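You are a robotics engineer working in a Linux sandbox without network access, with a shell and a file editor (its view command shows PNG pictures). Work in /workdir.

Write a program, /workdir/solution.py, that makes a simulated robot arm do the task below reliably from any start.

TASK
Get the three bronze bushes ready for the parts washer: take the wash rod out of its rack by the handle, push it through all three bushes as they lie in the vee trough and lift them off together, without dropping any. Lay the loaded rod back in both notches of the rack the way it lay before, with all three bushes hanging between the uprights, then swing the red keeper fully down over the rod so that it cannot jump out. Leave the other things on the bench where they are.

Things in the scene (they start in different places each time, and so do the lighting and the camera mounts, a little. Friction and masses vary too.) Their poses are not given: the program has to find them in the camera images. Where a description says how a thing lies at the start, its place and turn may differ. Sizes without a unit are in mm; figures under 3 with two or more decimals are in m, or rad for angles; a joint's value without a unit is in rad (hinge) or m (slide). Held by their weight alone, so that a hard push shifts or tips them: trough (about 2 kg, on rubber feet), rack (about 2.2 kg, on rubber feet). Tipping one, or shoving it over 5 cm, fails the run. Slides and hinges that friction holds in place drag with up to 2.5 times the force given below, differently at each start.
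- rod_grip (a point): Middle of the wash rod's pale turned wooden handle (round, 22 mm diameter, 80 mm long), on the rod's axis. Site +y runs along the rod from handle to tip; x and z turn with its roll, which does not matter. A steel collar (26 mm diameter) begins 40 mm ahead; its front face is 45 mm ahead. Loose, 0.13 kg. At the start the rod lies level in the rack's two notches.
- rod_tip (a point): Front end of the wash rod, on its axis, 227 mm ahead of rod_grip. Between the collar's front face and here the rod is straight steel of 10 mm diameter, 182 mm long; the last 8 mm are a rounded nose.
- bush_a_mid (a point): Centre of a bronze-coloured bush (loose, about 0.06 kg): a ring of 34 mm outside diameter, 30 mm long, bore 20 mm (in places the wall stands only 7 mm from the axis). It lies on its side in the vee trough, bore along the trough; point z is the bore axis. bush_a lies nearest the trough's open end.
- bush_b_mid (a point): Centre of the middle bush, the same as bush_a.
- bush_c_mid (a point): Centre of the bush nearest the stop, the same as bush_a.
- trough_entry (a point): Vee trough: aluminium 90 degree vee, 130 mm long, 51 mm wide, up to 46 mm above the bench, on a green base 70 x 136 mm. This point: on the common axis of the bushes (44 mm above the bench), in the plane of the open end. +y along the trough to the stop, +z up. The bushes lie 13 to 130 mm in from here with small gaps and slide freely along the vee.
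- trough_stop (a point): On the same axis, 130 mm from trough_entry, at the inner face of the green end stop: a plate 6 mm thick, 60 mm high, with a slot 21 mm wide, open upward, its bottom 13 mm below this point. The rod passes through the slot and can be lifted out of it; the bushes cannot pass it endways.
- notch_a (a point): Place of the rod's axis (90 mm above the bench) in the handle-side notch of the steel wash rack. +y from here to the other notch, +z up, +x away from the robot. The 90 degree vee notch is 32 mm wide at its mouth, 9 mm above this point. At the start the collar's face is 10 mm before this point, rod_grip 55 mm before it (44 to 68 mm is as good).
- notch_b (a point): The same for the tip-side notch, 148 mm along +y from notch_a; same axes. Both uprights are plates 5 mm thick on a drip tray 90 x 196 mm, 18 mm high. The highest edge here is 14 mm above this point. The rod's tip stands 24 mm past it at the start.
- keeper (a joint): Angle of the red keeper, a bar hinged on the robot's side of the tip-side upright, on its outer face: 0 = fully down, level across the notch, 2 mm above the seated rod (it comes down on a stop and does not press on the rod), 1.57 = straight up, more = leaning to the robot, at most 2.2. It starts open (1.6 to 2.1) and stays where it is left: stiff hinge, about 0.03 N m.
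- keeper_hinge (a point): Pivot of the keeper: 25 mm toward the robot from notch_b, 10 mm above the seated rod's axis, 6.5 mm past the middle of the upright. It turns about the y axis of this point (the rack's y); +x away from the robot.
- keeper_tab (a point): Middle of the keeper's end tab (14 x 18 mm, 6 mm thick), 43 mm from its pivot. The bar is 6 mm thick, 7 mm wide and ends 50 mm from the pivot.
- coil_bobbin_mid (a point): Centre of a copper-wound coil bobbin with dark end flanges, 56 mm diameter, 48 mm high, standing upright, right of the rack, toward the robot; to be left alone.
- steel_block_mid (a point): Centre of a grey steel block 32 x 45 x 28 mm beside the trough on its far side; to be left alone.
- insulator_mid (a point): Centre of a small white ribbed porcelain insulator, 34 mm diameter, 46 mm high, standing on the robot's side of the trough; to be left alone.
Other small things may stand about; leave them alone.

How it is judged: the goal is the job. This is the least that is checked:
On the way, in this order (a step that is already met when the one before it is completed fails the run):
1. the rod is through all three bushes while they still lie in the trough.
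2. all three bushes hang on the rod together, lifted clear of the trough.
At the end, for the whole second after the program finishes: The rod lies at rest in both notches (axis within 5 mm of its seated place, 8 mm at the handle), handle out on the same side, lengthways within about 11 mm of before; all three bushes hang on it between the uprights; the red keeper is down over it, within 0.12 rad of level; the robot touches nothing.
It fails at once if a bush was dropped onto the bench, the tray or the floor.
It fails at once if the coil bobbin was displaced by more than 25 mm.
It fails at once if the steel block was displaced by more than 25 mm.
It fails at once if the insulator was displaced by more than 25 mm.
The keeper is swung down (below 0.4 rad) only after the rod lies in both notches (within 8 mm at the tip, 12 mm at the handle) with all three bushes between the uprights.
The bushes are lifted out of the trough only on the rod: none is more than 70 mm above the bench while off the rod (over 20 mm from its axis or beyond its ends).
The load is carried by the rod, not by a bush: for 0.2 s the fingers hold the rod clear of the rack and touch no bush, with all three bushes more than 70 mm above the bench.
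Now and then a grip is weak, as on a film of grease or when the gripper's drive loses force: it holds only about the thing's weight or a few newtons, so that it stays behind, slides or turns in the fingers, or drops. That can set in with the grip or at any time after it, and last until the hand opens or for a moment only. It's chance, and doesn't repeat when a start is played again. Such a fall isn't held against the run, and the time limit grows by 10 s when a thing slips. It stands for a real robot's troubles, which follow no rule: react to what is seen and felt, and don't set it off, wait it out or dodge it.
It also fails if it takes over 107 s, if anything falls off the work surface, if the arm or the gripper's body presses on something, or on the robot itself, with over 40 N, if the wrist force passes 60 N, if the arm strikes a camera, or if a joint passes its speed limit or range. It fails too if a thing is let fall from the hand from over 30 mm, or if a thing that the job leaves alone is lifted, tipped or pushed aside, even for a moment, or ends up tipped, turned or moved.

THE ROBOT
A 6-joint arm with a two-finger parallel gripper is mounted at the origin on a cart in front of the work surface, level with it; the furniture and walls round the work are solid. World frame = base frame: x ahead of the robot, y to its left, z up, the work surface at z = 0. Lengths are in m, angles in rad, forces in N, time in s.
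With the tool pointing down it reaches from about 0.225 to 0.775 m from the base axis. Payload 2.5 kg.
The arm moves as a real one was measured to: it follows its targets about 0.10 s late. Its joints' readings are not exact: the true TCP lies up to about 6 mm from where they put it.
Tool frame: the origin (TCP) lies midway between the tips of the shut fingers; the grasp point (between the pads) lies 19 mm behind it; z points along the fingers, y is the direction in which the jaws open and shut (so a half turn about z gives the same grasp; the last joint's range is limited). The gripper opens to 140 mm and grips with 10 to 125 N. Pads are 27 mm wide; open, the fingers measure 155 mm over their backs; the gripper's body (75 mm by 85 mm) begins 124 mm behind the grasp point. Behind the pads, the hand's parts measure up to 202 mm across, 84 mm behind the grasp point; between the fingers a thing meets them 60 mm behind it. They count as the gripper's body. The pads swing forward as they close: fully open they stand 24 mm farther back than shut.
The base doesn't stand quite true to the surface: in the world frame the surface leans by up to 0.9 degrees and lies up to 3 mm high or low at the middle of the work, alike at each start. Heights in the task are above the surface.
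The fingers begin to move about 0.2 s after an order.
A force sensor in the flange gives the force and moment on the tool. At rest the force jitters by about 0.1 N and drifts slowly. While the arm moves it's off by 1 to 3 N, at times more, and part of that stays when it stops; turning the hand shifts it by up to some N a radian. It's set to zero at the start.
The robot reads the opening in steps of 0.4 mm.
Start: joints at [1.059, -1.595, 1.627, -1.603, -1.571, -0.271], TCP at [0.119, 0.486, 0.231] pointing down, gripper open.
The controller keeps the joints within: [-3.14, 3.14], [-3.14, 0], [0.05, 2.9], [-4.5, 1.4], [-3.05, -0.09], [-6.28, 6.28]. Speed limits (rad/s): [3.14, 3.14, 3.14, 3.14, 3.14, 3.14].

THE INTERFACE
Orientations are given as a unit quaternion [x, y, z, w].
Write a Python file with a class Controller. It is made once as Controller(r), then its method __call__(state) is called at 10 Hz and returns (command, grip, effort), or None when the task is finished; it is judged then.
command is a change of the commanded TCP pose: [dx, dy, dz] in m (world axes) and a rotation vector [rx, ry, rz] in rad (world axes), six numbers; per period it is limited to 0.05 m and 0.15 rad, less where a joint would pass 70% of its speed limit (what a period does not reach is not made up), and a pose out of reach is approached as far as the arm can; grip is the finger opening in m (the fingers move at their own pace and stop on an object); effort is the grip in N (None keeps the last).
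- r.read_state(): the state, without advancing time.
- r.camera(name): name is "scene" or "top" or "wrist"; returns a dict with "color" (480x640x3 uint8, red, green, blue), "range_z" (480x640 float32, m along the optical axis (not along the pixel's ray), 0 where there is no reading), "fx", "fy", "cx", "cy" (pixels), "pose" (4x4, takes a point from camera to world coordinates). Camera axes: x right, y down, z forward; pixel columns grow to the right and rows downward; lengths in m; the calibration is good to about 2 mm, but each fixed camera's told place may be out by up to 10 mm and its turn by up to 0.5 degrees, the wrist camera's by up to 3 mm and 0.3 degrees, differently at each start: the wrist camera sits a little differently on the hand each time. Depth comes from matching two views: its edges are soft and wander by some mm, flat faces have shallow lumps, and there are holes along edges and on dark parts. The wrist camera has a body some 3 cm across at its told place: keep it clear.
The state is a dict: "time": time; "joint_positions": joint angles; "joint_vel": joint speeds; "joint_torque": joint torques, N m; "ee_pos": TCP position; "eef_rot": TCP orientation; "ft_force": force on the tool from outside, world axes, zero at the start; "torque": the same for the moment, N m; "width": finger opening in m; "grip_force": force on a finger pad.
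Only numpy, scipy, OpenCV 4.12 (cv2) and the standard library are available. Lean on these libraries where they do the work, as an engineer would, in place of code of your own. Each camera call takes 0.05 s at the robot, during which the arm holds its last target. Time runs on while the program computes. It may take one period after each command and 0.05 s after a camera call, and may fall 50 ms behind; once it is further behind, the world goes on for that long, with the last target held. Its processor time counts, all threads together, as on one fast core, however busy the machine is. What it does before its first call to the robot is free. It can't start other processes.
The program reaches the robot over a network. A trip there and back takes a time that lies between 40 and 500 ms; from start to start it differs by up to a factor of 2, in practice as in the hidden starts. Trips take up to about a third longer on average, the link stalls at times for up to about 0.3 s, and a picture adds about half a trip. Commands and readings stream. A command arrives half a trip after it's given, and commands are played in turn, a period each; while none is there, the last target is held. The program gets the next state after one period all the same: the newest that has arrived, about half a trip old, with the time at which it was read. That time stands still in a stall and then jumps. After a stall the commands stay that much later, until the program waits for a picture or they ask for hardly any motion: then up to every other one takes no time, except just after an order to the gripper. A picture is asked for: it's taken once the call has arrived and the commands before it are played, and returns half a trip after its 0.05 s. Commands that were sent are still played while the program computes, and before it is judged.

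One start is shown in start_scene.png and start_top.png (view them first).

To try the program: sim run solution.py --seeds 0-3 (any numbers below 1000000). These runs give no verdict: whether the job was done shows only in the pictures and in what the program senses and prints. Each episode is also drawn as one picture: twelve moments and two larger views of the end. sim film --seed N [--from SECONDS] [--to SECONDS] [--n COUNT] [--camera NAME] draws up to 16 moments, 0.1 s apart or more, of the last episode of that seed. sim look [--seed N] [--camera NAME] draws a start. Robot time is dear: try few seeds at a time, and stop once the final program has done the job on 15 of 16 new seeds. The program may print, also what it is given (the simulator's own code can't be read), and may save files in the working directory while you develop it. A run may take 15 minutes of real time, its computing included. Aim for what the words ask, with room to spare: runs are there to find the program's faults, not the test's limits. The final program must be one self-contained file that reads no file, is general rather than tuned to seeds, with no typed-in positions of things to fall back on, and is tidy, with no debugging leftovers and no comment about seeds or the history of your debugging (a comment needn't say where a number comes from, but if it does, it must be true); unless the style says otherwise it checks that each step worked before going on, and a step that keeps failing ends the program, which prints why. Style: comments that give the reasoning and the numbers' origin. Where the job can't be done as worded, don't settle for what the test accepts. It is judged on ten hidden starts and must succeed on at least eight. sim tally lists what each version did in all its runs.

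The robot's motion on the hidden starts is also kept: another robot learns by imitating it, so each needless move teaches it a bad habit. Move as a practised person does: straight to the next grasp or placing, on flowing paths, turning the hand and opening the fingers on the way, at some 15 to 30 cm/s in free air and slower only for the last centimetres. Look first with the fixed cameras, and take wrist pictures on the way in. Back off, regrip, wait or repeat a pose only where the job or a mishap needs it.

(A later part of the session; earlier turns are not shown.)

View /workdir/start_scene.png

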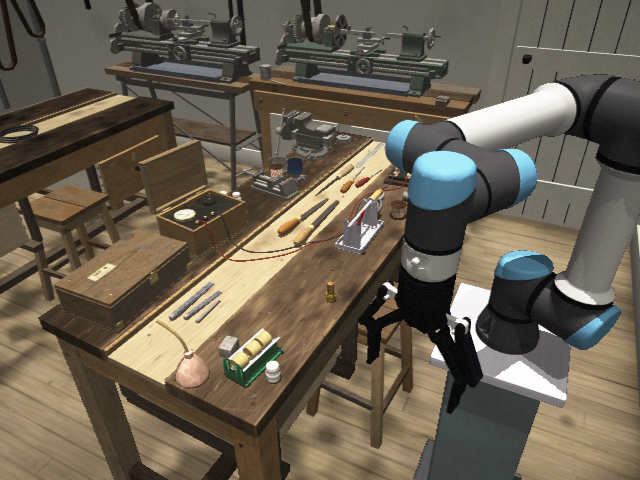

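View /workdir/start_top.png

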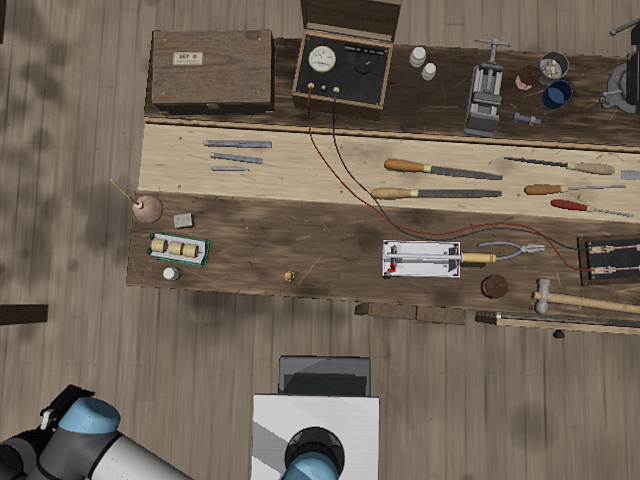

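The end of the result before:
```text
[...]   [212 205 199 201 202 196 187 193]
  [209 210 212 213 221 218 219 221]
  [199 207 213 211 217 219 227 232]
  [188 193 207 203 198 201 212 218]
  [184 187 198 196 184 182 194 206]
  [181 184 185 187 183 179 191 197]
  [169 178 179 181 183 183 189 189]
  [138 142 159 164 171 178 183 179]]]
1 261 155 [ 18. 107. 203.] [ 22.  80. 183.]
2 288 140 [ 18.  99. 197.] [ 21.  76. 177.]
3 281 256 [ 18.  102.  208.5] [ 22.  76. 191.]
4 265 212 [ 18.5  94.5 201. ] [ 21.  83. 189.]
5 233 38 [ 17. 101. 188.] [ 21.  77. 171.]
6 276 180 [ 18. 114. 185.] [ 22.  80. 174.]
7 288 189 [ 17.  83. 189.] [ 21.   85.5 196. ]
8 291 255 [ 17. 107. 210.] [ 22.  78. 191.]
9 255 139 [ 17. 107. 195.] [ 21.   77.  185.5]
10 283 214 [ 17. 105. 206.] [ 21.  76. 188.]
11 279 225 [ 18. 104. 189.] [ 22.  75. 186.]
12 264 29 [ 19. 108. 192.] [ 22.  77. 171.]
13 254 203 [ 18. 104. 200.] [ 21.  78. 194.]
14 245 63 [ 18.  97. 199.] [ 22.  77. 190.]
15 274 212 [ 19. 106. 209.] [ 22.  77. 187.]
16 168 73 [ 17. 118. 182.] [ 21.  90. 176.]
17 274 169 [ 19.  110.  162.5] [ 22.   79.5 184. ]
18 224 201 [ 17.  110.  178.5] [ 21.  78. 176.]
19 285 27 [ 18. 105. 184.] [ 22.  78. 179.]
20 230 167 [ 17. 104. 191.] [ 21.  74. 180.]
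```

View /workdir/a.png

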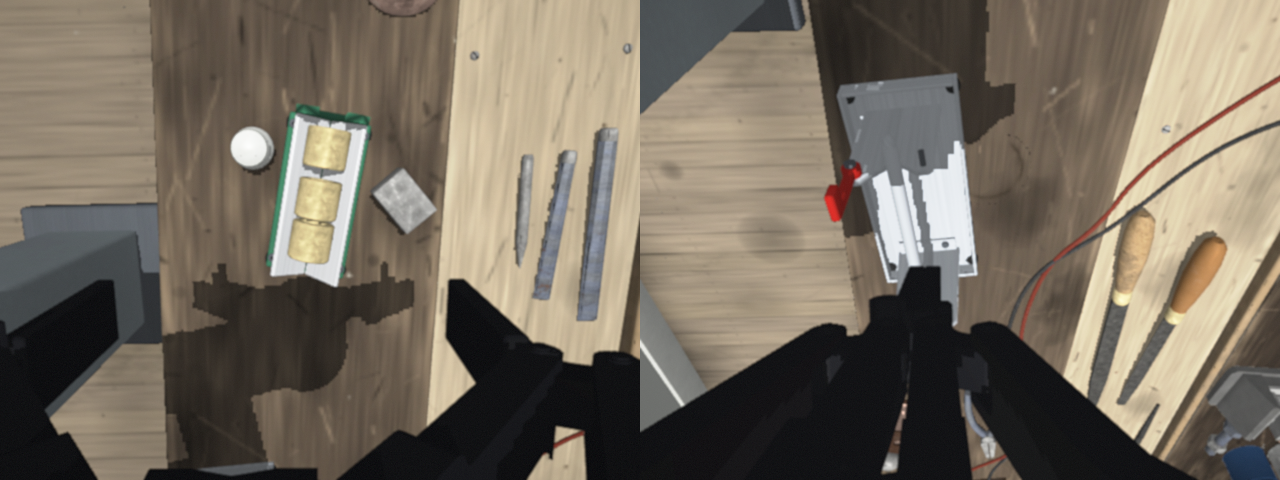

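```bash
cd /workdir; cat > solution.py <<'E'
"""Thread three bushes onto the wash rod, lay the rod back in its rack and shut the keeper.

Poses are 4x4 matrices. Rod, rack, trough and hand all use the same axes: y along the rod toward
its tip, z up, x across. The hand's origin is the TCP. Lengths are in metres.
"""
import cv2
import numpy as np
from scipy.optimize import least_squares
from scipy.spatial.transform import Rotation, Slerp

# Sizes from the task description. Along the rod they count from the middle of the handle.
HANDLE_R, HANDLE_HALF, COLLAR_R, COLLAR_FACE = 0.011, 0.040, 0.013, 0.045
STEEL_R, TIP = 0.005, 0.227
BUSH_R, BUSH_LEN = 0.017, 0.030
TROUGH_LEN, TROUGH_AXIS_H = 0.130, 0.044
SEAT_H, NOTCH_A, NOTCH_B = 0.090, 0.055, 0.203
HINGE = np.array([-0.025, NOTCH_B + 0.0065, 0.010])
KEEPER_LEN, KEEPER_TAB, KEEPER_HALF = 0.050, 0.043, 0.003

# The hand points down with its jaws across the rod and its camera on the tip's side.
HAND_TO_TOOL = np.array([[0.0, 1, 0], [1, 0, 0], [0, 0, -1]])
# Gripping near the collar shortens the load's lever; the 27 mm pads still lie wholly on the wood.
GRIP_AHEAD, GRIP_DEPTH, GRIP_FORCE = 0.020, 0.015, 110.0
OPEN_WIDE, OPEN_NEAR, SHUT = 0.140, 0.060, 0.0
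FINGER_THICK = 0.0075  # (155 mm over the backs - 140 mm opening) / 2

PERIOD = 0.1
FAST, SLOW, ACCEL = 0.28, 0.06, 0.7
UP = np.array([0.0, 0.0, 1.0])


class Failure(Exception):
    """The job cannot go on."""


class Mishap(Exception):
    """A step went wrong in a way that a new grip may mend."""


# ---------------------------------------------------------------------------------- geometry

def unit(v):
    return np.asarray(v, float) / np.linalg.norm(v)


def frame(origin, ahead):
    """The pose at origin whose y axis points ahead and whose x axis is level."""
    y = unit(ahead)
    x = unit(np.cross(y, UP))
    pose = np.eye(4)
    pose[:3] = np.column_stack([x, y, np.cross(x, y), origin])
    return pose


def shift(x=0.0, y=0.0, z=0.0):
    pose = np.eye(4)
    pose[:3, 3] = x, y, z
    return pose


def heading(yaw, pitch=0.0):
    """Unit vector turned by yaw from +y toward +x and raised by pitch."""
    return np.array([np.sin(yaw) * np.cos(pitch), np.cos(yaw) * np.cos(pitch), np.sin(pitch)])


def to_world(pose, points):
    return np.asarray(points) @ pose[:3, :3].T + pose[:3, 3]


def to_local(pose, points):
    return (np.asarray(points) - pose[:3, 3]) @ pose[:3, :3]


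def hand_pose(state):
    pose = shift(*state["ee_pos"])
    pose[:3, :3] = Rotation.from_quat(state["eef_rot"]).as_matrix() @ HAND_TO_TOOL
    return pose


def thin(points, count):
    return points[::max(1, len(points) // count)]


# -------------------------------------------------------------------------------- perception

def grow(mask, pixels):
    return cv2.dilate(mask.astype(np.uint8), np.ones((2 * pixels + 1,) * 2, np.uint8)) > 0


def shrink(mask, pixels):
    return ~grow(~mask, pixels)


def blobs(mask, least):
    """The mask's connected parts of at least so many pixels, largest first."""
    _, labels, stats, _ = cv2.connectedComponentsWithStats(mask.astype(np.uint8))
    areas = stats[1:, cv2.CC_STAT_AREA]
    return [labels == i + 1 for i in np.argsort(-areas)[:8] if areas[i] >= least]


class View:
    """One picture as world points and colour classes (OpenCV hue runs from 0 to 180)."""

    def __init__(self, picture, offset=(0.0, 0.0, 0.0)):
        self.picture = picture
        self.depth = picture["range_z"]
        self.eye = (picture["pose"][:3, 3] + offset).astype(np.float32)
        rows, cols = np.indices(self.depth.shape, np.float32)
        rays = cv2.merge([(cols - np.float32(picture["cx"])) / np.float32(picture["fx"]),
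                          (rows - np.float32(picture["cy"])) / np.float32(picture["fy"]),
                          np.ones_like(cols)])
        self.rays = cv2.transform(rays, picture["pose"][:3, :3])
        self.points = self.rays * self.depth[..., None] + self.eye
        hue, sat, val = cv2.split(cv2.cvtColor(picture["color"], cv2.COLOR_RGB2HSV))
        self.black = val < 32
        self.valid = (self.depth > 0) & ~self.black
        self.green = (hue > 55) & (hue < 95) & (sat > 70) & ~self.black
        self.red = ((hue < 6) | (hue > 174)) & (sat > 160) & (val > 45)
        self.wood = (hue > 10) & (hue < 24) & (sat > 70) & (sat < 160) & (sat > 8 * hue.astype(int) - 68) & (val > 60)
        self.bronze = (hue > 17) & (hue < 36) & (sat > 32) & ~self.wood & (val > 60)
        self.warm = self.wood | self.bronze
        self.grey = (sat < 45) & ~self.warm & (val > 45)

    def local(self, pose):
        """The coordinate images x, y, z of the points in the given frame."""
        return cv2.split(cv2.transform(self.points, np.linalg.inv(pose)[:3]))

    def cast(self, mask, pose, z=0.0):
        """Where the masked pixels' rays meet the plane z of a frame: sharper than depth edges."""
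        eye, rays = to_local(pose, self.eye), self.rays[mask] @ pose[:3, :3]
        return eye + rays * ((z - eye[2]) / rays[:, 2:])

    def scenery(self):
        """Valid pixels clear of the fingers and of the smeared depth round their outline."""
        return self.valid & ~grow(self.black & (self.depth < 0.25), 7)


def rough_trough(view):
    """Middle and long direction (of either sign) of the green base, from above."""
    height, reach = view.points[..., 2], np.hypot(view.points[..., 0], view.points[..., 1])
    green = view.green & view.valid & (np.abs(height - 0.03) < 0.06) & (reach < 0.85)
    for blob in blobs(grow(green, 9), 600):
        outline = view.cast(blob & view.green, np.eye(4), 0.015)[:, :2].astype(np.float32)
        corners = cv2.boxPoints(cv2.minAreaRect(outline))
        short, long = sorted(np.diff(corners[:3], axis=0), key=np.linalg.norm)
        if 0.11 < np.linalg.norm(long) < 0.18 and 0.05 < np.linalg.norm(short) < 0.10:
            return corners.mean(0), unit(np.append(long, 0))
    raise Failure("the trough is not to be seen")


def rough_rod(view, bench_z):
    """The racked rod from above: a wooden piece at seat height with a thin shaft running from it."""
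    height = view.points[..., 2] - bench_z
    high = view.valid & (height > SEAT_H - 0.025) & (height < SEAT_H + 0.03)
    cloud = view.points[high]
    best, best_score = None, 0.5
    for blob in blobs(view.wood & grow(high, 1), 120):
        wood = view.cast(blob, np.eye(4), bench_z + SEAT_H)
        middle = wood.mean(0)
        _, spread, axes = np.linalg.svd(wood - middle, full_matrices=False)
        # A uniform strip's length is sqrt(12) times its standard deviation.
        length, width = spread[:2] * np.sqrt(12 / len(wood))
        if not (0.055 < length < 0.11 and width < 0.035):
            continue
        near = cloud[np.linalg.norm(cloud - middle, axis=1) < TIP]
        for sign in (1, -1):
            for turn in np.radians(np.arange(-9, 9.1, 1.5)):
                pose = frame(middle, heading(np.arctan2(*sign * axes[0, :2]) + turn))
                x, y, _ = to_local(pose, near).T
                shaft = (y > 0.07) & (y < 0.19)
                on, beside = (shaft & (np.abs(x) < 0.006)).sum(), (shaft & (np.abs(x) < 0.03)).sum()
                score = on / (beside + 20)
                if score > best_score or (best is None and score > 0.3):
                    best, best_score = pose, score
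    if best is None:
        raise Failure("the rod is not to be seen in its rack")
    return best


def bench_points(view, around):
    """Points of the bare bench within a hand's breadth of a frame's y axis."""
    points = view.points[::4, ::4][view.scenery()[::4, ::4]]
    x, y, _ = to_local(around, points).T
    points = points[(np.abs(x) < 0.09) & (np.abs(y) < 0.25) & (np.abs(points[:, 2]) < 0.02)]
    if len(points) < 100:
        raise Failure("the bench is not to be seen")
    return points


class Bench:
    """The work surface as a plane in the robot's own, slightly untrue, coordinates."""

    def __init__(self, points):
        terms = np.column_stack([points[:, :2], np.ones(len(points))])
        self.plane = np.array([0, 0, np.median(points[:, 2])])
        for band in (0.004, 0.003, 0.002, 0.002):
            on = np.abs(terms @ self.plane - points[:, 2]) < band
            self.plane = np.linalg.lstsq(terms[on], points[on, 2], rcond=None)[0]

    def z(self, points):
        return points[..., 0] * self.plane[0] + points[..., 1] * self.plane[1] + self.plane[2]

    def level(self, pose, height):
        """The pose moved to a height above the bench and laid parallel to it."""
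        origin, ahead = pose[:3, 3].copy(), pose[:3, 1].copy()
        origin[2], ahead[2] = self.z(origin) + height, ahead[:2] @ self.plane[:2]
        return frame(origin, ahead)


def camera_offset(picture, hand):
    """How far the wrist camera really sits to the side of its told place.

    The gap between the fingertips is centred on the TCP, so its picture shows the error."""
    view = View(picture)
    finger = view.black & (view.depth < 0.25)
    # The tips' edges nearest the camera: half a pad ahead of the TCP.
    x, y, z = to_local(picture["pose"], to_world(hand, [0, 0.0135, 0.002]))
    col, row = int(picture["cx"] + picture["fx"] * x / z), int(picture["cy"] + picture["fy"] * y / z)
    middles = []
    for line in finger[row - 15:row + 25]:
        left, right = np.flatnonzero(line[col - 100:col]), np.flatnonzero(line[col:col + 100])
        if len(left) > 8 and len(right) > 8:
            middles.append(col + (left[-1] - 100 + right[0]) / 2)
    if len(middles) < 6:
        return 0.0
    error = x - (np.median(middles[:6]) - picture["cx"]) / picture["fx"] * z
    return error if abs(error) < 0.005 else 0.0


def find_trough(view, guess, bench):
    """Returns the frame at the trough's entry and how far in the first bush begins."""
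    pose = bench.level(guess, TROUGH_AXIS_H)
    x, y, z = view.local(pose)
    near = view.valid & (np.abs(x) < 0.06) & (np.abs(y - TROUGH_LEN / 2) < 0.11)
    crowns = near & view.warm & (z > 0.006) & (z < 0.025)
    if crowns.sum() < 1500:
        raise Failure("the bushes are not to be seen in the trough")
    slope, side = np.polyfit(y[crowns], x[crowns], 1)
    pose = pose @ frame([side, 0, 0], [slope, 1, 0])
    # The axis runs midway between the bushes' outlines against the aluminium.
    x, y, z = view.local(pose)
    outline = view.cast(view.warm & grow(near & view.warm & (np.abs(x) < 0.02) & (z > -0.004), 2), pose)
    outline = outline[np.abs(outline[:, 0]) < 0.023]
    slices = np.floor(outline[:, 1] / 0.002)
    middles = []
    for index in np.unique(slices):
        across = outline[slices == index, 0]
        if abs(np.ptp(across) - 2 * BUSH_R) < 0.003:
            middles.append([(index + 0.5) * 0.002, (across.min() + across.max()) / 2])
    if len(middles) < 20:
        raise Failure("the bushes' outlines are unclear")
    dy, dx, y0, x0 = cv2.fitLine(np.float32(middles) * 1e3, cv2.DIST_L1, 0, 0.01, 0.001).ravel()
    pose = pose @ frame([x0 / 1e3, y0 / 1e3, 0], [dx / dy, 1, 0])
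    x, y, z = view.local(pose)
    stop = near & view.green & (z > 0.009) & (y > 0)
    if stop.sum() < 30:
        raise Failure("the trough's stop is not to be seen")
    # The 6 mm plate's top lies 16 mm above the axis.
    entry = np.median(view.cast(stop, pose, 0.016)[:, 1]) - 0.003 - TROUGH_LEN
    first = np.percentile(y[crowns & (np.abs(x) < 0.008) & (z > 0.012)], 0.5) - entry
    return pose @ shift(y=entry), float(np.clip(first, 0.005, TROUGH_LEN - 3 * BUSH_LEN))


def fit_axis(pose, points, radii):
    """Moves a frame so that the points lie at their radii from its y axis."""
    x, y, z = to_local(pose, points).T

    def misfit(p):
        return np.hypot(x - p[0] - p[1] * y, z - p[2] - p[3] * y) - radii

    p = least_squares(misfit, np.zeros(4), loss="soft_l1", f_scale=0.0007, max_nfev=12,
                      x_scale=[1e-3, 1e-2, 1e-3, 1e-2]).x
    return frame(to_world(pose, [p[0], 0, p[2]]), pose[:3, :3] @ [p[1], 1, p[3]])


def find_rod(view, guess, bench):
    """The pose of the rod lying free near the guess, or None."""
    x, y, z = view.local(guess)
    raised = view.valid & (view.points[..., 2] - bench.z(view.points) > 0.010)
    near = raised & (np.abs(x) < 0.045) & (np.abs(y) < 0.08) & (np.abs(z) < 0.03)
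    found = blobs(view.wood & grow(near, 1), 800)
    if not found:
        return None
    handle = found[0]
    wood = thin(view.points[shrink(handle, 3) & near], 300)
    if len(wood) < 100:
        return None
    middle = wood.mean(0)
    ahead = np.linalg.svd(wood - middle, full_matrices=False)[2][0]
    pose = frame(middle - 0.9 * HANDLE_R * UP, ahead * np.sign(ahead @ guess[:3, 1]))
    pose = fit_axis(pose, wood, HANDLE_R)
    # The short handle gives the direction to a few degrees; the shaft and its bushes settle it.
    x, y, z = view.local(pose)
    cone = raised & (y > 0.06) & (y < TIP) & (np.hypot(x, z) < 0.02 + 0.12 * y) & (view.grey | view.warm)
    shaft = thin(np.column_stack([view.points[cone], view.warm[cone]]), 1500)
    shaft, radii = shaft[:, :3], np.where(shaft[:, 3] > 0, BUSH_R, STEEL_R)
    x, y, z = to_local(pose, shaft).T

    def on_rod(dx, dz):
        off = np.hypot(x - dx * y, z - dz * y)
        return (np.abs(off - radii) < 0.002) & (z - dz * y > 0.5 * radii)

    slopes = np.arange(-0.10, 0.101, 0.01)
    on = max((on_rod(dx, dz) for dx in slopes for dz in slopes), key=np.count_nonzero)
    if on.sum() < 25:
        return None
    pose = fit_axis(pose, np.vstack([wood, shaft[on]]), np.append(np.full(len(wood), HANDLE_R), radii[on]))
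    top = view.cast(handle, pose, HANDLE_R)
    front = np.percentile(top[np.abs(top[:, 0]) < 0.004, 1], 99.5)
    return pose @ shift(y=front - HANDLE_HALF)


def keeper_angle(view, rack):
    """The keeper's angle from its red points, or None if they are out of sight."""
    x, y, z = view.local(rack @ shift(*HINGE))
    radius = np.hypot(x, z)
    red = shrink(view.red, 1) & view.valid & (np.abs(y - 0.005) < 0.02) & (radius > 0.03) & (radius < 0.06)
    red &= z > -0.012
    if red.sum() < 25:
        return None
    # Lying down it shows its upper face, half a thickness off its middle line.
    angle = np.median(np.arctan2(z[red], x[red]))
    return float(angle - KEEPER_HALF / KEEPER_TAB * np.cos(angle))


def find_held_rod(view, hand):
    """The rod's pose in the hand and the span of bronze seen on it; None if it is not there.

    The pads keep the rod in their middle plane, so only its profile in that plane is needed."""
    x, y, z = view.local(hand)
    slab = view.valid & (np.abs(x) < 0.0025) & (np.hypot(y, z) < TIP)
    wood = slab & view.wood & (np.hypot(y, z - GRIP_DEPTH) < 0.06) & (z > -0.01 - 0.8 * np.abs(y))
    if wood.sum() < 30:
        return None
    shaft = slab & (view.grey | view.bronze) & (y > 0.02)
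    # A hanging bush's crown stands its wall's 7 mm, or a little more, above the steel.
    profile = np.column_stack([y[shaft], z[shaft], np.where(view.bronze[shaft], 0.0135, STEEL_R)])
    profile = thin(profile, 800)
    grip = thin(np.column_stack([y[wood], z[wood], np.full(wood.sum(), HANDLE_R)]), 200)

    def axis_heights(points, pitch):
        return points[:, 1] * np.cos(pitch) - points[:, 0] * np.sin(pitch) - points[:, 2]

    def on_rod(pitch):
        return np.abs(axis_heights(profile, pitch) - np.median(axis_heights(grip, pitch))) < 0.0025

    pitch = max(np.radians(np.arange(-65, 25, 0.5)), key=lambda p: on_rod(p).sum())
    if on_rod(pitch).sum() < 40:
        return None
    points = np.vstack([grip, profile[on_rod(pitch)]])
    pitch, height = least_squares(lambda p: axis_heights(points, p[0]) - p[1],
                                  [pitch, np.median(axis_heights(grip, pitch))],
                                  loss="soft_l1", f_scale=0.0005, max_nfev=10).x
    held = frame([0, -height * np.sin(pitch), height * np.cos(pitch)], heading(0, pitch))
    x, y, z = view.local(hand @ held)
    on_top = view.valid & (np.abs(x) < 0.004) & (z > 0.007) & (z < 0.02)
    handle = blobs(on_top & view.wood & (y < 0.07), 20)
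    if not handle:
        return None
    along = np.percentile(view.cast(handle[0], hand @ held, HANDLE_R)[:, 1], 99) - HANDLE_HALF
    return held @ shift(y=along)


def bronze_on(view, rod):
    """The places along the rod, in whole mm, at which the crown of a bush is seen."""
    x, y, z = view.local(rod)
    crown = view.valid & view.warm & (np.abs(x) < 0.007) & (z > 0.007) & (z < 0.026)
    counts = np.bincount((y[crown & (y > COLLAR_FACE) & (y < TIP + 0.03)] * 1e3).astype(int), minlength=1)
    return np.flatnonzero(counts > 4) / 1e3


# ---------------------------------------------------------------------------------- planning

class Terrain:
    """Height map of the fixed things within reach, widened by a margin for the arm's errors."""
    CELL, REACH, MARGIN = 0.002, 0.9, 0.006

    def __init__(self, bench):
        self.bench = bench
        self.size = int(2 * self.REACH / self.CELL)
        self.raw = np.zeros((self.size, self.size), np.float32)
        self.heights = self.raw

    def cells(self, points):
        return np.clip(((points[..., :2] + self.REACH) / self.CELL).astype(int), 0, self.size - 1)

    def add_points(self, points):
        cells = self.cells(points)
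        np.maximum.at(self.raw, (cells[:, 1], cells[:, 0]), points[:, 2] - self.bench.z(points))

    def set_box(self, pose, xs, ys, height):
        corners = to_world(pose, [[xs[i], ys[j], 0] for i, j in ((0, 0), (0, 1), (1, 1), (1, 0))])
        cv2.fillConvexPoly(self.raw, self.cells(corners).astype(np.int32), float(height))

    def finish(self):
        disc = cv2.getStructuringElement(cv2.MORPH_ELLIPSE, (2 * round(self.MARGIN / self.CELL) + 1,) * 2)
        self.heights = cv2.dilate(self.raw, disc)

    def overlap(self, points):
        """How far each set of points (last but one axis) must rise to clear everything."""
        cells = self.cells(points)
        tops = self.heights[cells[..., 1], cells[..., 0]] + self.bench.z(points) + self.MARGIN
        return (tops - points[..., 2]).max(-1)


def underside(radius, start, end, sag=0.0):
    """Points on the lower half of a cylinder along the rod."""
    return np.array([[radius * np.sin(a), y, -radius * np.cos(a) - sag]
                     for y in np.linspace(start, end, int((end - start) / 0.011) + 2)
                     for a in np.radians([-90, -45, 0, 45, 90])])


# The hand holding the handle, measured in wrist pictures: half width, half thickness, height.
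HAND_SHAPE = np.array([[sx * w, sy * t, z]
                       for w, t, z in ((0.006, 0.014, 0.0), (0.019, 0.014, 0.0), (0.024, 0.018, 0.065),
                                       (0.037, 0.014, 0.076), (0.046, 0.014, 0.105), (0.056, 0.018, 0.130))
                       for sx in (-1, 1) for sy in (-1, 0, 1)])
HANDLE_SHAPE = underside(COLLAR_R, -HANDLE_HALF, COLLAR_FACE)
STEEL_SHAPE = underside(STEEL_R, COLLAR_FACE, TIP)
LOAD_SHAPE = underside(BUSH_R, NOTCH_A + 0.009, NOTCH_B - 0.012, sag=0.005)


def rounded(corners, radius):
    """Points about 2 mm apart along a polyline whose corners are cut by parabolas."""
    corners = np.asarray(corners, float)
    legs = np.diff(corners, axis=0)
    lengths = np.linalg.norm(legs, axis=1) + 1e-9
    room = lengths * np.where(np.isin(np.arange(len(legs)), (0, len(legs) - 1)), 1.0, 0.5)
    s = np.linspace(0, 1, 25)[:, None]
    points = [corners[:1]]
    for i, corner in enumerate(corners[1:-1]):
        before = corner - legs[i] / lengths[i] * min(radius, room[i])
        after = corner + legs[i + 1] / lengths[i + 1] * min(radius, room[i + 1])
        points.append((1 - s) ** 2 * before + 2 * s * (1 - s) * corner + s ** 2 * after)
    points = np.vstack(points + [corners[-1:]])
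    run = np.append(0, np.cumsum(np.linalg.norm(np.diff(points, axis=0), axis=1) + 1e-9))
    even = np.linspace(0, run[-1], int(run[-1] / 0.002) + 8)
    return np.column_stack([np.interp(even, run, column) for column in points.T])


def between(start, goal, shares):
    """Poses at the given shares of the straight way from start to goal."""
    poses = np.tile(np.eye(4), (len(shares), 1, 1))
    ends = Rotation.from_matrix([start[:3, :3], goal[:3, :3]])
    poses[:, :3, :3] = Slerp([0, 1], ends)(np.clip(shares, 0, 1)).as_matrix()
    poses[:, :3, 3] = start[:3, 3] + np.outer(shares, goal[:3, 3] - start[:3, 3])
    return poses


def sweep(start, goal, via=(), radius=0.06, turned_by=1.0):
    """A flowing path past the via points; the hand has turned after the share turned_by of it."""
    points = rounded([start[:3, 3], *via, goal[:3, 3]], radius)
    poses = between(start, goal, np.linspace(0, 1 / turned_by, len(points)))
    poses[:, :3, 3] = points
    return poses


def place_shape(poses, shape):
    return shape @ poses[:, :3, :3].transpose(0, 2, 1) + poses[:, None, :3, 3]


def hop(start, goal, shape, terrain):
    """The lowest arch from start to goal on which the shape clears the terrain."""
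    shares = np.linspace(0, 1, 120)
    line = between(start, goal, shares)
    needed = terrain.overlap(place_shape(line, shape)) + 0.003
    span = max(np.linalg.norm((goal - start)[:2, 3]), 0.02)
    # It leaves and lands vertically for as long as it is down in a notch or a slot.
    out, back = max(needed[0], 0.0), max(needed[-1], 0.0)
    rises = np.arange(0.015, 0.20, 0.015)
    for first, second in sorted(((a, b) for a in rises for b in rises), key=lambda r: sum(r) + max(r)):
        if (np.interp(shares, [0, 1], [out + first, back + second]) < needed).any():
            continue
        arch = rounded([[0, out], [0, out + first], [span, back + second], [span, back]], 0.07)
        if (arch[:, 1] >= np.interp(arch[:, 0] / span, shares, needed) - 0.002).all():
            arch = np.vstack([rounded([[0, 0], [0, out]], 0), arch, rounded([[span, back], [span, 0]], 0)])
            poses = between(start, goal, arch[:, 0] / span)
            poses[:, 2, 3] += arch[:, 1]
            return poses
    raise Failure("there is no free way for the rod")


def threading(trough, first_bush, shape, terrain):
    """Rod poses that run the tip down the bores, from just before the first bush to full depth.

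    The rod lies on the bushes' axis unless the rack or something else stands in the handle's way.
    Then the handle starts as little raised as will do and sinks as it comes clear; the loose bushes
    follow. It may also swing aside, but by no more than it is raised, as the vee's sides allow."""
    # The collar ends 24 mm short of the first bush, which puts that bush 11 mm inside the upright.
    depth = TIP - COLLAR_FACE - 0.024 + min(first_bush, 0.022)
    tips = np.arange(depth, first_bush - 0.014, -0.002)[::-1]
    tilts = np.radians(np.arange(0, 30, 1.0))

    def pose(tip, tilt, aside):
        # Aiming 1.5 mm high uses the side on which a bush can give way: it lifts out of the vee.
        return trough @ frame([0, tip, 0.0015], heading(aside * tilt, -tilt)) @ shift(y=-TIP)

    best = None
    for aside in (0.0, 0.4, -0.4, 0.8, -0.8):
        shapes = place_shape(np.array([pose(0, tilt, aside) for tilt in tilts]), shape)
        need, level = np.zeros(len(tips)), 0
        for i in reversed(range(len(tips))):
            while level < len(tilts) and terrain.overlap(shapes[level] + tips[i] * trough[:3, 1]) > 0:
                level += 1
            need[i] = tilts[level] if level < len(tilts) else np.inf
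        cost = need.sum() * np.hypot(1, 1.3 * aside)
        if best is None or cost < best[0]:
            best = cost, need, aside
        if cost == 0:
            break
    cost, need, aside = best
    if not np.isfinite(cost):
        raise Failure("there is no room to bring the rod in line with the bushes")
    # Sink by at most 1.5 degrees a step, and round the steps off without cutting into them.
    for i in range(1, len(need)):
        need[i] = max(need[i], need[i - 1] - np.radians(1.5))
    need = np.convolve(np.pad(need, (4, 0), "edge"), np.ones(5) / 5, "valid")
    return np.array([pose(tip, tilt, aside) for tip, tilt in zip(tips, need)]), tips


def timed(poses, limits):
    """One pose per period along the path, from rest to rest, within speed limits and ACCEL."""
    turns = Rotation.from_matrix(poses[:, :3, :3])
    # A turn counts as the way that it moves the rod's tip.
    steps = np.maximum(np.linalg.norm(np.diff(poses[:, :3, 3], axis=0), axis=1),
                       TIP * (turns[1:] * turns[:-1].inv()).magnitude()) + 1e-7
    speeds = np.array(np.broadcast_to(limits, len(poses)), float)
    speeds[[0, -1]] = 0
    for i in range(1, len(speeds)):
        speeds[i] = min(speeds[i], np.sqrt(speeds[i - 1] ** 2 + 2 * ACCEL * steps[i - 1]))
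    for i in reversed(range(len(speeds) - 1)):
        speeds[i] = min(speeds[i], np.sqrt(speeds[i + 1] ** 2 + 2 * ACCEL * steps[i]))
    times = np.append(0, np.cumsum(2 * steps / (speeds[1:] + speeds[:-1])))
    ticks = np.linspace(0, times[-1], int(times[-1] / PERIOD) + 2)[1:]
    result = np.tile(np.eye(4), (len(ticks), 1, 1))
    result[:, :3, :3] = Slerp(times, turns)(ticks).as_matrix()
    result[:, :3, 3] = np.column_stack([np.interp(ticks, times, column) for column in poses[:, :3, 3].T])
    return result


def easing(poses, leave=0.0, arrive=0.0):
    """Speed limits: fast, but slow within the given distances of the path's ends."""
    places = poses[:, :3, 3]
    limits = np.full(len(poses), FAST)
    limits[np.linalg.norm(places - places[0], axis=1) < leave] = 1.5 * SLOW
    limits[np.linalg.norm(places - places[-1], axis=1) < arrive] = SLOW
    return limits


# ----------------------------------------------------------------------------------- the job

class Controller:
    """Runs the job as a generator that yields one command per period."""

    def __init__(self, robot):
        self.robot = robot
        self.steps = self.job()
        self.state = self.target = None
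        self.opening, self.effort = OPEN_WIDE, GRIP_FORCE
        self.camera_side = 0.0
        self.bench = self.terrain = self.trough = self.first_bush = self.rack = self.keeper = None
        self.held = None  # the rod's pose in the hand

    def __call__(self, state):
        self.state = state
        if self.target is None:
            self.target = hand_pose(state)
        try:
            return next(self.steps, None)
        except (Failure, Mishap) as reason:
            print(f"Stopped at {state['time']:.1f} s: {reason}")
            return None

    # Moving and looking

    def command(self, pose):
        turn = Rotation.from_matrix(pose[:3, :3] @ self.target[:3, :3].T).as_rotvec()
        change = np.append(pose[:3, 3] - self.target[:3, 3], turn)
        self.target = pose
        return change, self.opening, self.effort

    def follow(self, poses, limits=FAST, watch=None):
        for pose in timed(poses, limits):
            yield self.command(pose)
            if watch:
                watch()

    def wait(self, done, periods):
        for _ in range(periods):
            if done():
                return True
            yield self.command(self.target)
        return False

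    def look(self):
        """A wrist picture and the hand's pose in it; the arm gets a period to catch up first."""
        yield self.command(self.target)
        picture = self.robot.camera("wrist")
        hand = picture["pose"] @ self.hand_in_camera
        return View(picture, self.camera_side * hand[:3, 0]), hand

    # The steps

    def job(self):
        yield from self.survey()
        yield from self.grasp(self.rack)
        yield from self.thread()
        yield from self.lay_down()
        yield from self.shut_keeper()

    def survey(self):
        """Finds things roughly from above, then exactly with the wrist camera on the way to the rod."""
        top = View(self.robot.camera("top"))
        middle, along = rough_trough(top)
        around = frame(np.append(middle, 0), along)
        bench_z = np.median(bench_points(top, around)[:, 2])
        rod = rough_rod(top, bench_z)
        along = along * np.sign(along[:2] @ (middle - rod[:2, 3]))  # the open end faces the rack
        trough = frame(np.append(middle, bench_z), along) @ shift(y=-TROUGH_LEN / 2)

        # From here the wide open hand sees the bushes ahead and the rod's run-up between its fingers.
        yield from self.follow(sweep(self.target, trough @ shift(-0.01, 0.015, 0.17)))
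        yield self.command(self.target)
        yield self.command(self.target)
        over_trough = self.robot.camera("wrist")
        self.hand_in_camera = np.linalg.inv(over_trough["pose"]) @ self.target
        # From here it sees the whole rod and the keeper.
        self.opening = OPEN_NEAR
        yield from self.follow(sweep(self.target, rod @ shift(0, 0.07, 0.11)))
        view, hand = yield from self.look()

        self.camera_side = camera_offset(view.picture, hand)
        views = [View(picture, self.camera_side * (picture["pose"] @ self.hand_in_camera)[:3, 0])
                 for picture in (over_trough, view.picture)]
        self.bench = Bench(np.vstack([bench_points(views[0], trough), bench_points(views[1], rod)]))
        found = find_rod(views[1], self.bench.level(rod, SEAT_H), self.bench)
        if found is None:
            raise Failure("the wrist camera does not find the rod")
        self.found = found
        self.rack = self.bench.level(found, SEAT_H)
        self.pending = views, trough

    def map_bench(self):
        views, trough = self.pending
        self.trough, self.first_bush = find_trough(views[0], trough, self.bench)
        yield self.command(self.target)
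        self.keeper = keeper_angle(views[1], self.rack)
        terrain = self.terrain = Terrain(self.bench)
        for view in views:
            points = view.points[view.scenery() & (view.points[..., 2] > 0.008)]
            terrain.add_points(points[points[:, 2] < 0.11])
        # Rack and trough are drawn from their known sizes, which also wipes out the rod.
        terrain.set_box(self.rack, (-0.03, 0.03), (-0.06, NOTCH_A), 0.05)
        terrain.set_box(self.rack, (-0.06, 0.05), (NOTCH_A - 0.03, NOTCH_B + 0.04), 0.0)
        terrain.set_box(self.rack, (-0.045, 0.045), (NOTCH_A - 0.024, NOTCH_B + 0.024), 0.018)
        terrain.set_box(self.rack, (-0.027, 0.027), (NOTCH_A - 0.0025, NOTCH_A + 0.0025), SEAT_H + 0.009)
        terrain.set_box(self.rack, (-0.031, 0.027), (NOTCH_B - 0.0025, NOTCH_B + 0.011), SEAT_H + 0.014)
        lean = KEEPER_LEN * np.cos(2.2 if self.keeper is None else self.keeper + 0.05)
        terrain.set_box(self.rack, (HINGE[0] + lean - KEEPER_HALF, HINGE[0] + KEEPER_HALF),
                        (NOTCH_B + 0.003, NOTCH_B + 0.022), SEAT_H + HINGE[2] + KEEPER_LEN)
        terrain.set_box(self.trough, (-0.035, 0.035), (-0.008, 0), 0.0)
        terrain.set_box(self.trough, (-0.030, 0.030), (0, TROUGH_LEN + 0.006), TROUGH_AXIS_H + BUSH_R)
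        terrain.finish()

    def grasp(self, rod):
        self.held = shift(y=-GRIP_AHEAD, z=GRIP_DEPTH)
        hand = rod @ np.linalg.inv(self.held)
        path = sweep(self.target, hand, [hand[:3, 3] + 0.07 * UP], 0.045, 0.7)
        yield from self.follow(path, easing(path, arrive=0.01))
        self.opening = SHUT
        yield self.command(self.target)
        yield from self.map_bench()
        gripped = yield from self.wait(lambda: self.state["grip_force"] > 0.5 * GRIP_FORCE, 20)
        if not gripped or abs(self.state["width"] - 2 * HANDLE_R) > 0.004:
            raise Mishap("the handle is not between the pads")

    def carry(self, rod, shapes, watch=None):
        """Takes the held rod to a pose over everything in between."""
        shape = np.vstack([HAND_SHAPE, to_world(self.held, np.vstack(shapes))])
        path = hop(self.target, rod @ np.linalg.inv(self.held), shape, self.terrain)
        yield from self.follow(path, easing(path, 0.015, 0.012), watch)

    def check_hold(self):
        view, hand = yield from self.look()
        seen = find_held_rod(view, hand)
        self.note(view, hand, seen)

    def note(self, view, hand, seen):
        pass

    def thread(self):
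        shape = np.vstack([to_local(self.held, HAND_SHAPE), HANDLE_SHAPE])
        rods, tips = threading(self.trough, self.first_bush, shape, self.terrain)
        self.rods = rods
        yield from self.carry(rods[0], [HANDLE_SHAPE, STEEL_SHAPE])
        yield from self.check_hold()
        rest = self.state["ft_force"].copy()

        def watch():
            if np.linalg.norm(self.state["ft_force"] - rest) > 15:
                raise Mishap("the rod is blocked")

        limits = np.where(tips < TROUGH_LEN - BUSH_LEN + 0.01, SLOW, 1.5 * SLOW)
        yield from self.follow(rods @ np.linalg.inv(self.held), limits, watch)
        yield from self.check_hold()

    def lay_down(self):
        yield from self.carry(self.rack @ shift(z=0.001), [HANDLE_SHAPE, STEEL_SHAPE, LOAD_SHAPE])
        yield from self.check_hold()
        self.opening = 0.045
        yield from self.wait(lambda: self.state["width"] > 0.03, 20)

    def shut_keeper(self):
        hinge = self.rack @ shift(*HINGE) @ shift(y=0.0135)
        start = to_world(hinge, [KEEPER_LEN * np.cos(self.keeper) - KEEPER_HALF - FINGER_THICK - 0.008, 0, 0.038])
        above = self.rack @ shift(0, 0.10, 0.085)
        path = sweep(self.target, above, [self.target[:3, 3] + 0.07 * UP])
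        yield from self.follow(path)
        view, hand = yield from self.look()
        self.opening = SHUT
        self.note(view, hand, None)
        arc = [to_world(hinge, [KEEPER_TAB * np.cos(a) + KEEPER_HALF * -np.sin(a) - FINGER_THICK, 0,
                                KEEPER_TAB * np.sin(a) + KEEPER_HALF * np.cos(a)])
               for a in np.linspace(1.15, 0, 7)]
        goal = self.rack.copy()
        goal[:3, 3] = arc[-1]
        path = sweep(self.target, goal, [start + 0.04 * UP, start, *arc[:-1]], 0.03)
        near = np.linalg.norm(path[:, :3, 3] - hinge[:3, 3], axis=1) < 0.065
        yield from self.follow(path, np.minimum(np.where(near, 0.09, FAST), easing(path, arrive=0.01)))
        yield from self.wait(lambda: False, 5)
        yield from self.follow(sweep(self.target, self.target @ shift(0, -0.04, 0.06), [self.target[:3, 3] + 0.04 * UP]))
        view, hand = yield from self.look()
        self.note(view, hand, None)
        print("keeper", keeper_angle(view, self.rack))
E
cat > dev.py <<'E'
exec(open('/workdir/solution.py').read())
import pickle,os,time,traceback
np.set_printoptions(precision=4,suppress=True,linewidth=150)
Base=Controller
class Rec:
    def __init__(s,r): s.r=r; s.pics=[]
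    def camera(s,n):
        p=s.r.camera(n); s.pics.append((n,p,s.c.target.copy(),s.c.state['time'])); return p
    def read_state(s): return s.r.read_state()
class Controller(Base):
    def __init__(s,r):
        s.rec=Rec(r); s.rec.c=s; Base.__init__(s,s.rec); s.log=[]
    def note(s,view,hand,seen):
        if seen is not None: print('t',s.state['time'],'held',seen[:3,3]*1e3,'pitch',np.degrees(np.arcsin(seen[2,1])).round(2),'bronze',bronze_on(view,hand@seen)[[0,-1]] if len(bronze_on(view,hand@seen)) else None)
    def __call__(s,st):
        t=time.process_time()
        try: out=Base.__call__(s,st)
        except Exception: print(traceback.format_exc()); out=None
        g=s.steps;names=[]
        while g is not None: names.append(g.gi_code.co_name); g=g.gi_yieldfrom
        s.log.append((st,s.target.copy(),s.opening,'/'.join(names[1:]),time.process_time()-t))
        if out is None:
            print('side',s.camera_side,'first',s.first_bush,'keeper0',s.keeper,'trough',s.trough[:3,3] if s.trough is not None else None)
            f='/workdir/d/r%d.pkl'%os.getpid();print(f)
            pickle.dump(dict(log=s.log,pics=s.rec.pics,v={k:v for k,v in s.__dict__.items() if isinstance(v,(np.ndarray,float))},plane=s.bench.plane if s.bench else None),open(f,'wb'))
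        return out
E
cat > t1.py <<'E'
from solution import *
import pickle,glob,time
np.set_printoptions(precision=4,suppress=True)
for f in sorted(glob.glob('d/s*')):
  t=time.time();top=View(pickle.load(open(f,'rb'))['top']);m,a=rough_trough(top);bz=np.median(bench_points(top,frame(np.append(m,0),a))[:,2]);rod=rough_rod(top,bz);print(m,a,bz,rod[:3,3],rod[:3,1],time.time()-t)
  if 's0' in f: m0,a0,r0=m,a*np.sign(a[1]),rod
L=pickle.load(open('d/w.pkl','rb'))
print('off',camera_offset(L[2][0],hand_pose(L[2][2])))
v=[View(l[0]) for l in L[1:]];tr=frame(np.append(m0,0),a0)@shift(y=-.065)
b=Bench(np.vstack([bench_points(v[0],tr),bench_points(v[2],r0)]));print(b.plane)
for i in (0,1):
  try:t=time.time();T,f=find_trough(v[i],tr,b);print(T[:3,3],T[:3,1],f,time.time()-t)
  except Failure as e:print(e)
t=time.time();r=find_rod(v[2],b.level(r0,.09),b);print(r,time.time()-t)
print([keeper_angle(x,b.level(r,.09)) for x in v[2:]])
E
python3 t1.py
```

```text
[0.5572 0.2694] [0.196  0.9806 0.    ] 0.0023963451 [ 0.4789 -0.2232  0.0924] [-0.0649  0.9979  0.    ] 0.1280198097229004
[0.5418 0.3454] [ 0.1803 -0.9836  0.    ] -0.0010131598 [ 0.5288 -0.359   0.089 ] [0.0726 0.9974 0.    ] 0.06508159637451172
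off -0.0010033724243671202
[-0.0095 -0.0016 -0.0024]
[0.5349 0.1978 0.0361] [ 0.1705  0.9853 -0.0034] 0.02134039377929385 0.03137397766113281
[0.5335 0.1954 0.0361] [ 0.1705  0.9854 -0.0034] 0.023489307226674888 0.03299999237060547
[[ 0.995  -0.0996  0.0004  0.4758]
 [ 0.0996  0.995  -0.0044 -0.226 ]
 [ 0.      0.0044  1.      0.0829]
 [ 0.      0.      0.      1.    ]] 0.0890800952911377
[1.5978182554244995, 1.5539631843566895, 1.5726083517074585]
```

```bash
cd /workdir; sim run dev.py --seeds 1
```

```text
seed 1: ran (7.39 s)
  peaks (forces smoothed over 0.04 s; joint_speed as a share of its limit): {'wrist_N': 1.16, 'joint_speed': 0.25}
  printed:
    Stopped at 5.6 s: the wrist camera does not find the rod
    side 0.0 first None keeper0 None trough None
    /workdir/d/r1285.pkl
seed 1 drawn, picture: /workdir/pics/film_4_1.png
1 run
```

```bash
cd /workdir; cat > show.py <<'E'
import pickle,sys,cv2,numpy as np
d=pickle.load(open(sys.argv[1],'rb'))
ims=[p[1]['color'][...,::-1] for p in d['pics']]
if len(sys.argv)>2: ims=[ims[int(i)] for i in sys.argv[2].split(',')]
while len(ims)%3: ims.append(ims[0]*0)
cv2.imwrite('a.png',np.vstack([np.hstack(ims[i:i+3]) for i in range(0,len(ims),3)]))
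E
python3 show.py d/r1285.pkl
```

View /workdir/a.png

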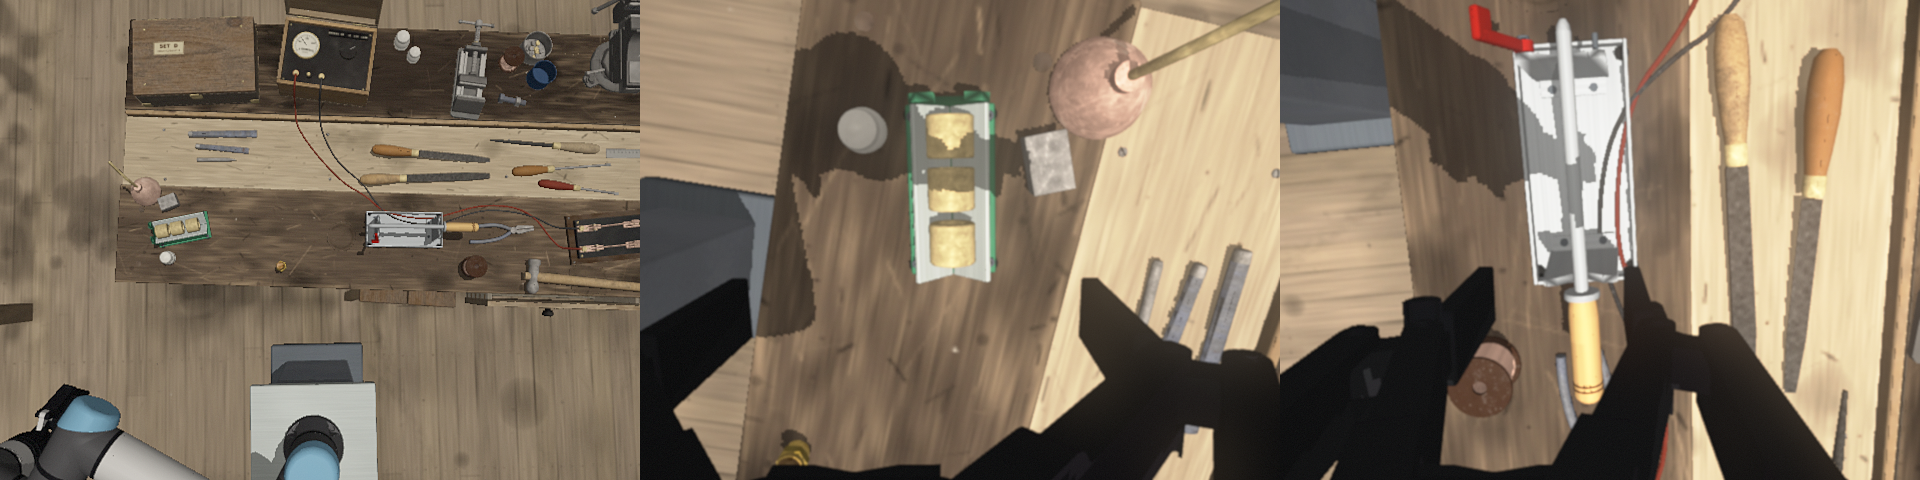

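```bash
cd /workdir; python3 - <<'E'
import pickle,cv2,numpy as np
np.set_printoptions(linewidth=200)
d=pickle.load(open('d/r1285.pkl','rb'))
p=d['pics'][2][1];h=cv2.cvtColor(p['color'],cv2.COLOR_RGB2HSV)
print(h[340,286:325].T);print(h[280:305,303].T);print(h[275,195:220,2],h[275,340:360,2]);print(p['range_z'][275,195:220])
p=d['pics'][1][1];h=cv2.cvtColor(p['color'],cv2.COLOR_RGB2HSV)
print(h[245,284:342:2].T);print(h[175,284:342:2].T);print(h[300:460:10,450:620:20,2])
E
```

```text
[[ 13  14  14  15  16  17  16  18  19  20  22  23  23  24  25  26  26  26  27  27  27  27  27  26  26  25  24  22  22  21  20  18  17  16  15  15  14  14  15]
 [ 83  84  82  92 114 125 128 123 118 114 109 105 101  97  92  88  85  82  79  80  79  79  81  84  88  91  98 104 109 111 114 119 125 123 108  90  84  82  84]
 [117 118 118 125 152 191 223 232 240 247 250 252 253 254 254 254 255 255 255 255 255 255 255 255 254 254 254 252 250 248 245 238 228 197 158 133 127 127 130]]
[[ 30  15  30  30  30  30  30  20  30  40  40  30  18  15  15  20  20  30  40  30  30  15  19  24  26]
 [  2   2   2   2   2   2   2   3   2   3   3   6   8   9   5   6   4   2   3   2   1   8  30  63  80]
 [236 237 237 237 238 238 238 239 239 241 239 223 170 119 100 138 205 237 242 240 239 242 251 255 255]]
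[ 19  18  20  21  20  22  21  21  20  22  21  18  18  21  18  18  20  33  68 105 125 129 129 130 130] [116 121 118  95  64  50  50  50  51  51  52  52  52  50  51  51  53  52  52  50]
[0.21170864 0.21118596 0.21062095 0.21060175 0.21117705 0.21118592 0.21135081 0.21107022 0.21253438 0.         0.         0.         0.         0.         0.22010727 0.22452961 0.22826385 0.24213824
 0.26953527 0.         0.         0.42110622 0.44025785 0.44205177 0.44345492]
[[ 36  33  32  20  20  20  21  24  23  23  24  24  24  24  23  23  23  24  24  24  23  23  23  23  20  20  28  33  35]
 [ 11  10  15  73  96  95  91  88  83  81  76  77  78  80  80  85  87  81  80  87  86  86  86  88  93  83  18  15  16]
 [223 220 214 171 199 220 226 236 242 245 249 248 247 247 245 240 238 246 245 237 237 237 236 232 221 193 195 204 205]]
[[ 30  25  20  20  20  20  20  20  20  20  20  21  19  20  20  20  21  20  20  20  20  20  20  20  20  22  27  33  30]
 [ 18  24  82  89  90  93  91  90  92  91  92  92  90  91  90  88  90  88  88  90  88  90  90  88  88  50  19  19  18]
 [126 126 124 132 136 135 140 141 139 140 142 141 142 145 139 136 127 127 127 128 130 131 136 134 125 127 131 131 129]]
[[ 64  66 228 193 229 147 217 147 218]
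 [ 61  62  92 187 187 154 134 139 223]
 [ 57  58  56 219 119 203 118 158 226]
 [ 55  53  54  54 125 218 113 213 230]
 [ 52  51  48  50 102 223 101 221 223]
 [ 49  47  44  44  46  70 148  75 116]
 [226  44  41  40  42  43 153  43  43]
 [224  42  40  35  36  37  39  40  39]
 [228  41  34  30  34  38  36  34  32]
 [199  37  33  27  30  35  34  29  28]
 [ 37  34  29  30  27  31  31  27  25]
 [ 33  30  28  26  30  32  32  24  24]
 [ 27  29  26  28  30  34  33  26  24]
 [ 24  24  24  27  31 149 233  27  23]
 [ 24  24  27  26  32 225 233  30  24]
 [ 16  21  24  28  38 218 228  31  21]]
```

```bash
cd /workdir; python3 - <<'E'
s=open('solution.py').read()
def rep(a,b):
    global s
    assert s.count(a)==1,a
    s=s.replace(a,b)
a=s.index('        self.black = val');b=s.index('    def local(')
s=s[:a]+'''        self.brightness = val
        self.valid = self.depth > 0
        self.green = (hue > 55) & (hue < 95) & (sat > 70) & (val > 35)
        self.red = ((hue < 6) | (hue > 174)) & (sat > 160) & (val > 45)
        # Wood and bronze: strong light shifts their hues too far to tell them apart by colour.
        self.warm = (hue > 10) & (hue < 36) & (sat > 42) & (val > 55)
        self.grey = (sat <= 42) & (val > 55)
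        # In a wrist picture the black fingers end 0.23 m from the lens.
        self.fingers = (val < 80) & self.valid & (self.depth < 0.245)

'''+s[b:]
rep("grow(self.black & (self.depth < 0.25), 7)","grow(self.fingers, 9)")
rep("view.wood & grow(high, 1)","view.warm & grow(high, 1)")
rep("blobs(view.wood & grow(near, 1), 800)","blobs(view.warm & grow(near, 1), 800)")
a=s.index('def camera_offset');b=s.index('def find_trough')
s=s[:a]+'''def camera_offset(view, hand, opening):
    """How far the wrist camera really sits to the side of its told place.

    The gap between the fingertips is centred on the TCP, so its picture shows the error."""
    picture = view.picture
    # The tips' edges nearest the camera, half a pad ahead of the TCP.
    x, y, z = to_local(picture["pose"], to_world(hand, [0, 0.0135, 0.002]))
    row = int(picture["cy"] + picture["fy"] * y / z)
    edges = []
    for side in (-1, 1):
        col = int(picture["cx"] + picture["fx"] * (x + side * opening / 2) / z)
        cols = np.arange(col - 16, col + 17)
        pad = view.fingers[row - 15:row + 25, cols + 12 * side].sum(1) > 6
        first = row - 15 + np.argmax(pad)
        darkening = -side * np.gradient(view.brightness[first + 5:first + 10, cols].mean(0))
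        # Of the steps in brightness, the finger's edge is the one that ends in black.
        darkening *= view.brightness[first + 7, cols + 3 * side] < 70
        peak = np.argmax(darkening)
        if not pad.any() or darkening[peak] < 3:
            return 0.0
        close = np.abs(cols - cols[peak]) <= 2
        edges.append(np.average(cols[close], weights=np.maximum(darkening[close], 0)))
    error = x - (np.mean(edges) - picture["cx"]) / picture["fx"] * z
    gap = (edges[1] - edges[0]) / picture["fx"] * z
    return float(error) if abs(error) < 0.005 and abs(gap - opening) < 0.003 else 0.0


'''+s[b:]
rep("camera_offset(view.picture, hand)","camera_offset(view, hand, OPEN_NEAR)")
rep('''    wood = slab & view.wood & (np.hypot(y, z - GRIP_DEPTH) < 0.06) & (z > -0.01 - 0.8 * np.abs(y))
    if wood.sum() < 30:
        return None
    shaft = slab & (view.grey | view.bronze) & (y > 0.02)
''','''    wood = slab & view.warm & (np.hypot(y, z - GRIP_DEPTH) < 0.03) & (z > 0.002)
    if wood.sum() < 30:
        return None
    shaft = slab & (view.grey | view.warm) & (y > 0) & (np.hypot(y, z - GRIP_DEPTH) > 0.03)
''')
rep("view.bronze[shaft]","view.warm[shaft]")
rep("blobs(on_top & view.wood & (y < 0.07), 20)","[blob for blob in blobs(on_top & view.warm, 20) if (blob & wood).any()]")
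rep("along = np.percentile(view.cast(handle[0], hand @ held, HANDLE_R)[:, 1], 99) - HANDLE_HALF","along = np.percentile(view.cast(np.any(handle, 0), hand @ held, HANDLE_R)[:, 1], 99) - HANDLE_HALF")
open('solution.py','w').write(s)
E
sed -i 's/camera_offset(L\[2\]\[0\],hand_pose(L\[2\]\[2\]))/camera_offset(View(L[2][0]),hand_pose(L[2][2]),.06)/' t1.py; python3 t1.py;  sim run dev.py --seeds 1
```

```text
[0.5572 0.2694] [0.196  0.9806 0.    ] 0.0023963451 [ 0.4794 -0.2237  0.0924] [-0.0809  0.9967  0.    ] 0.07344937324523926
[0.5418 0.3454] [ 0.1803 -0.9836  0.    ] -0.0010131598 [ 0.5289 -0.3585  0.089 ] [0.0733 0.9973 0.    ] 0.06363987922668457
off 0.0
[-0.0096 -0.0018 -0.0023]
[0.5348 0.1978 0.0361] [ 0.171   0.9853 -0.0036] 0.021337103953366562 0.02426886558532715
[0.5334 0.1954 0.0361] [ 0.1707  0.9853 -0.0036] 0.023468759191282426 0.020472049713134766
[[ 0.995  -0.0996  0.0005  0.4758]
 [ 0.0996  0.995  -0.0048 -0.2255]
 [ 0.      0.0048  1.      0.0829]
 [ 0.      0.      0.      1.    ]] 0.08882617950439453
[1.598177433013916, 1.5544898509979248, 1.5732645988464355]
seed 1: ran (9.37 s, 0.05 s of it while the program computed)
  peaks (forces smoothed over 0.04 s; joint_speed as a share of its limit): {'wrist_N': 4.79, 'joint_speed': 0.25}
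  printed:
    Stopped at 7.8 s: the handle is not between the pads
    side 0.001397635209969491 first 0.01681218388171149 keeper0 1.9379901885986328 trough [0.5616 0.2624 0.0357]
    /workdir/d/r1376.pkl
seed 1 drawn, picture: /workdir/pics/film_5_1.png
1 run
```

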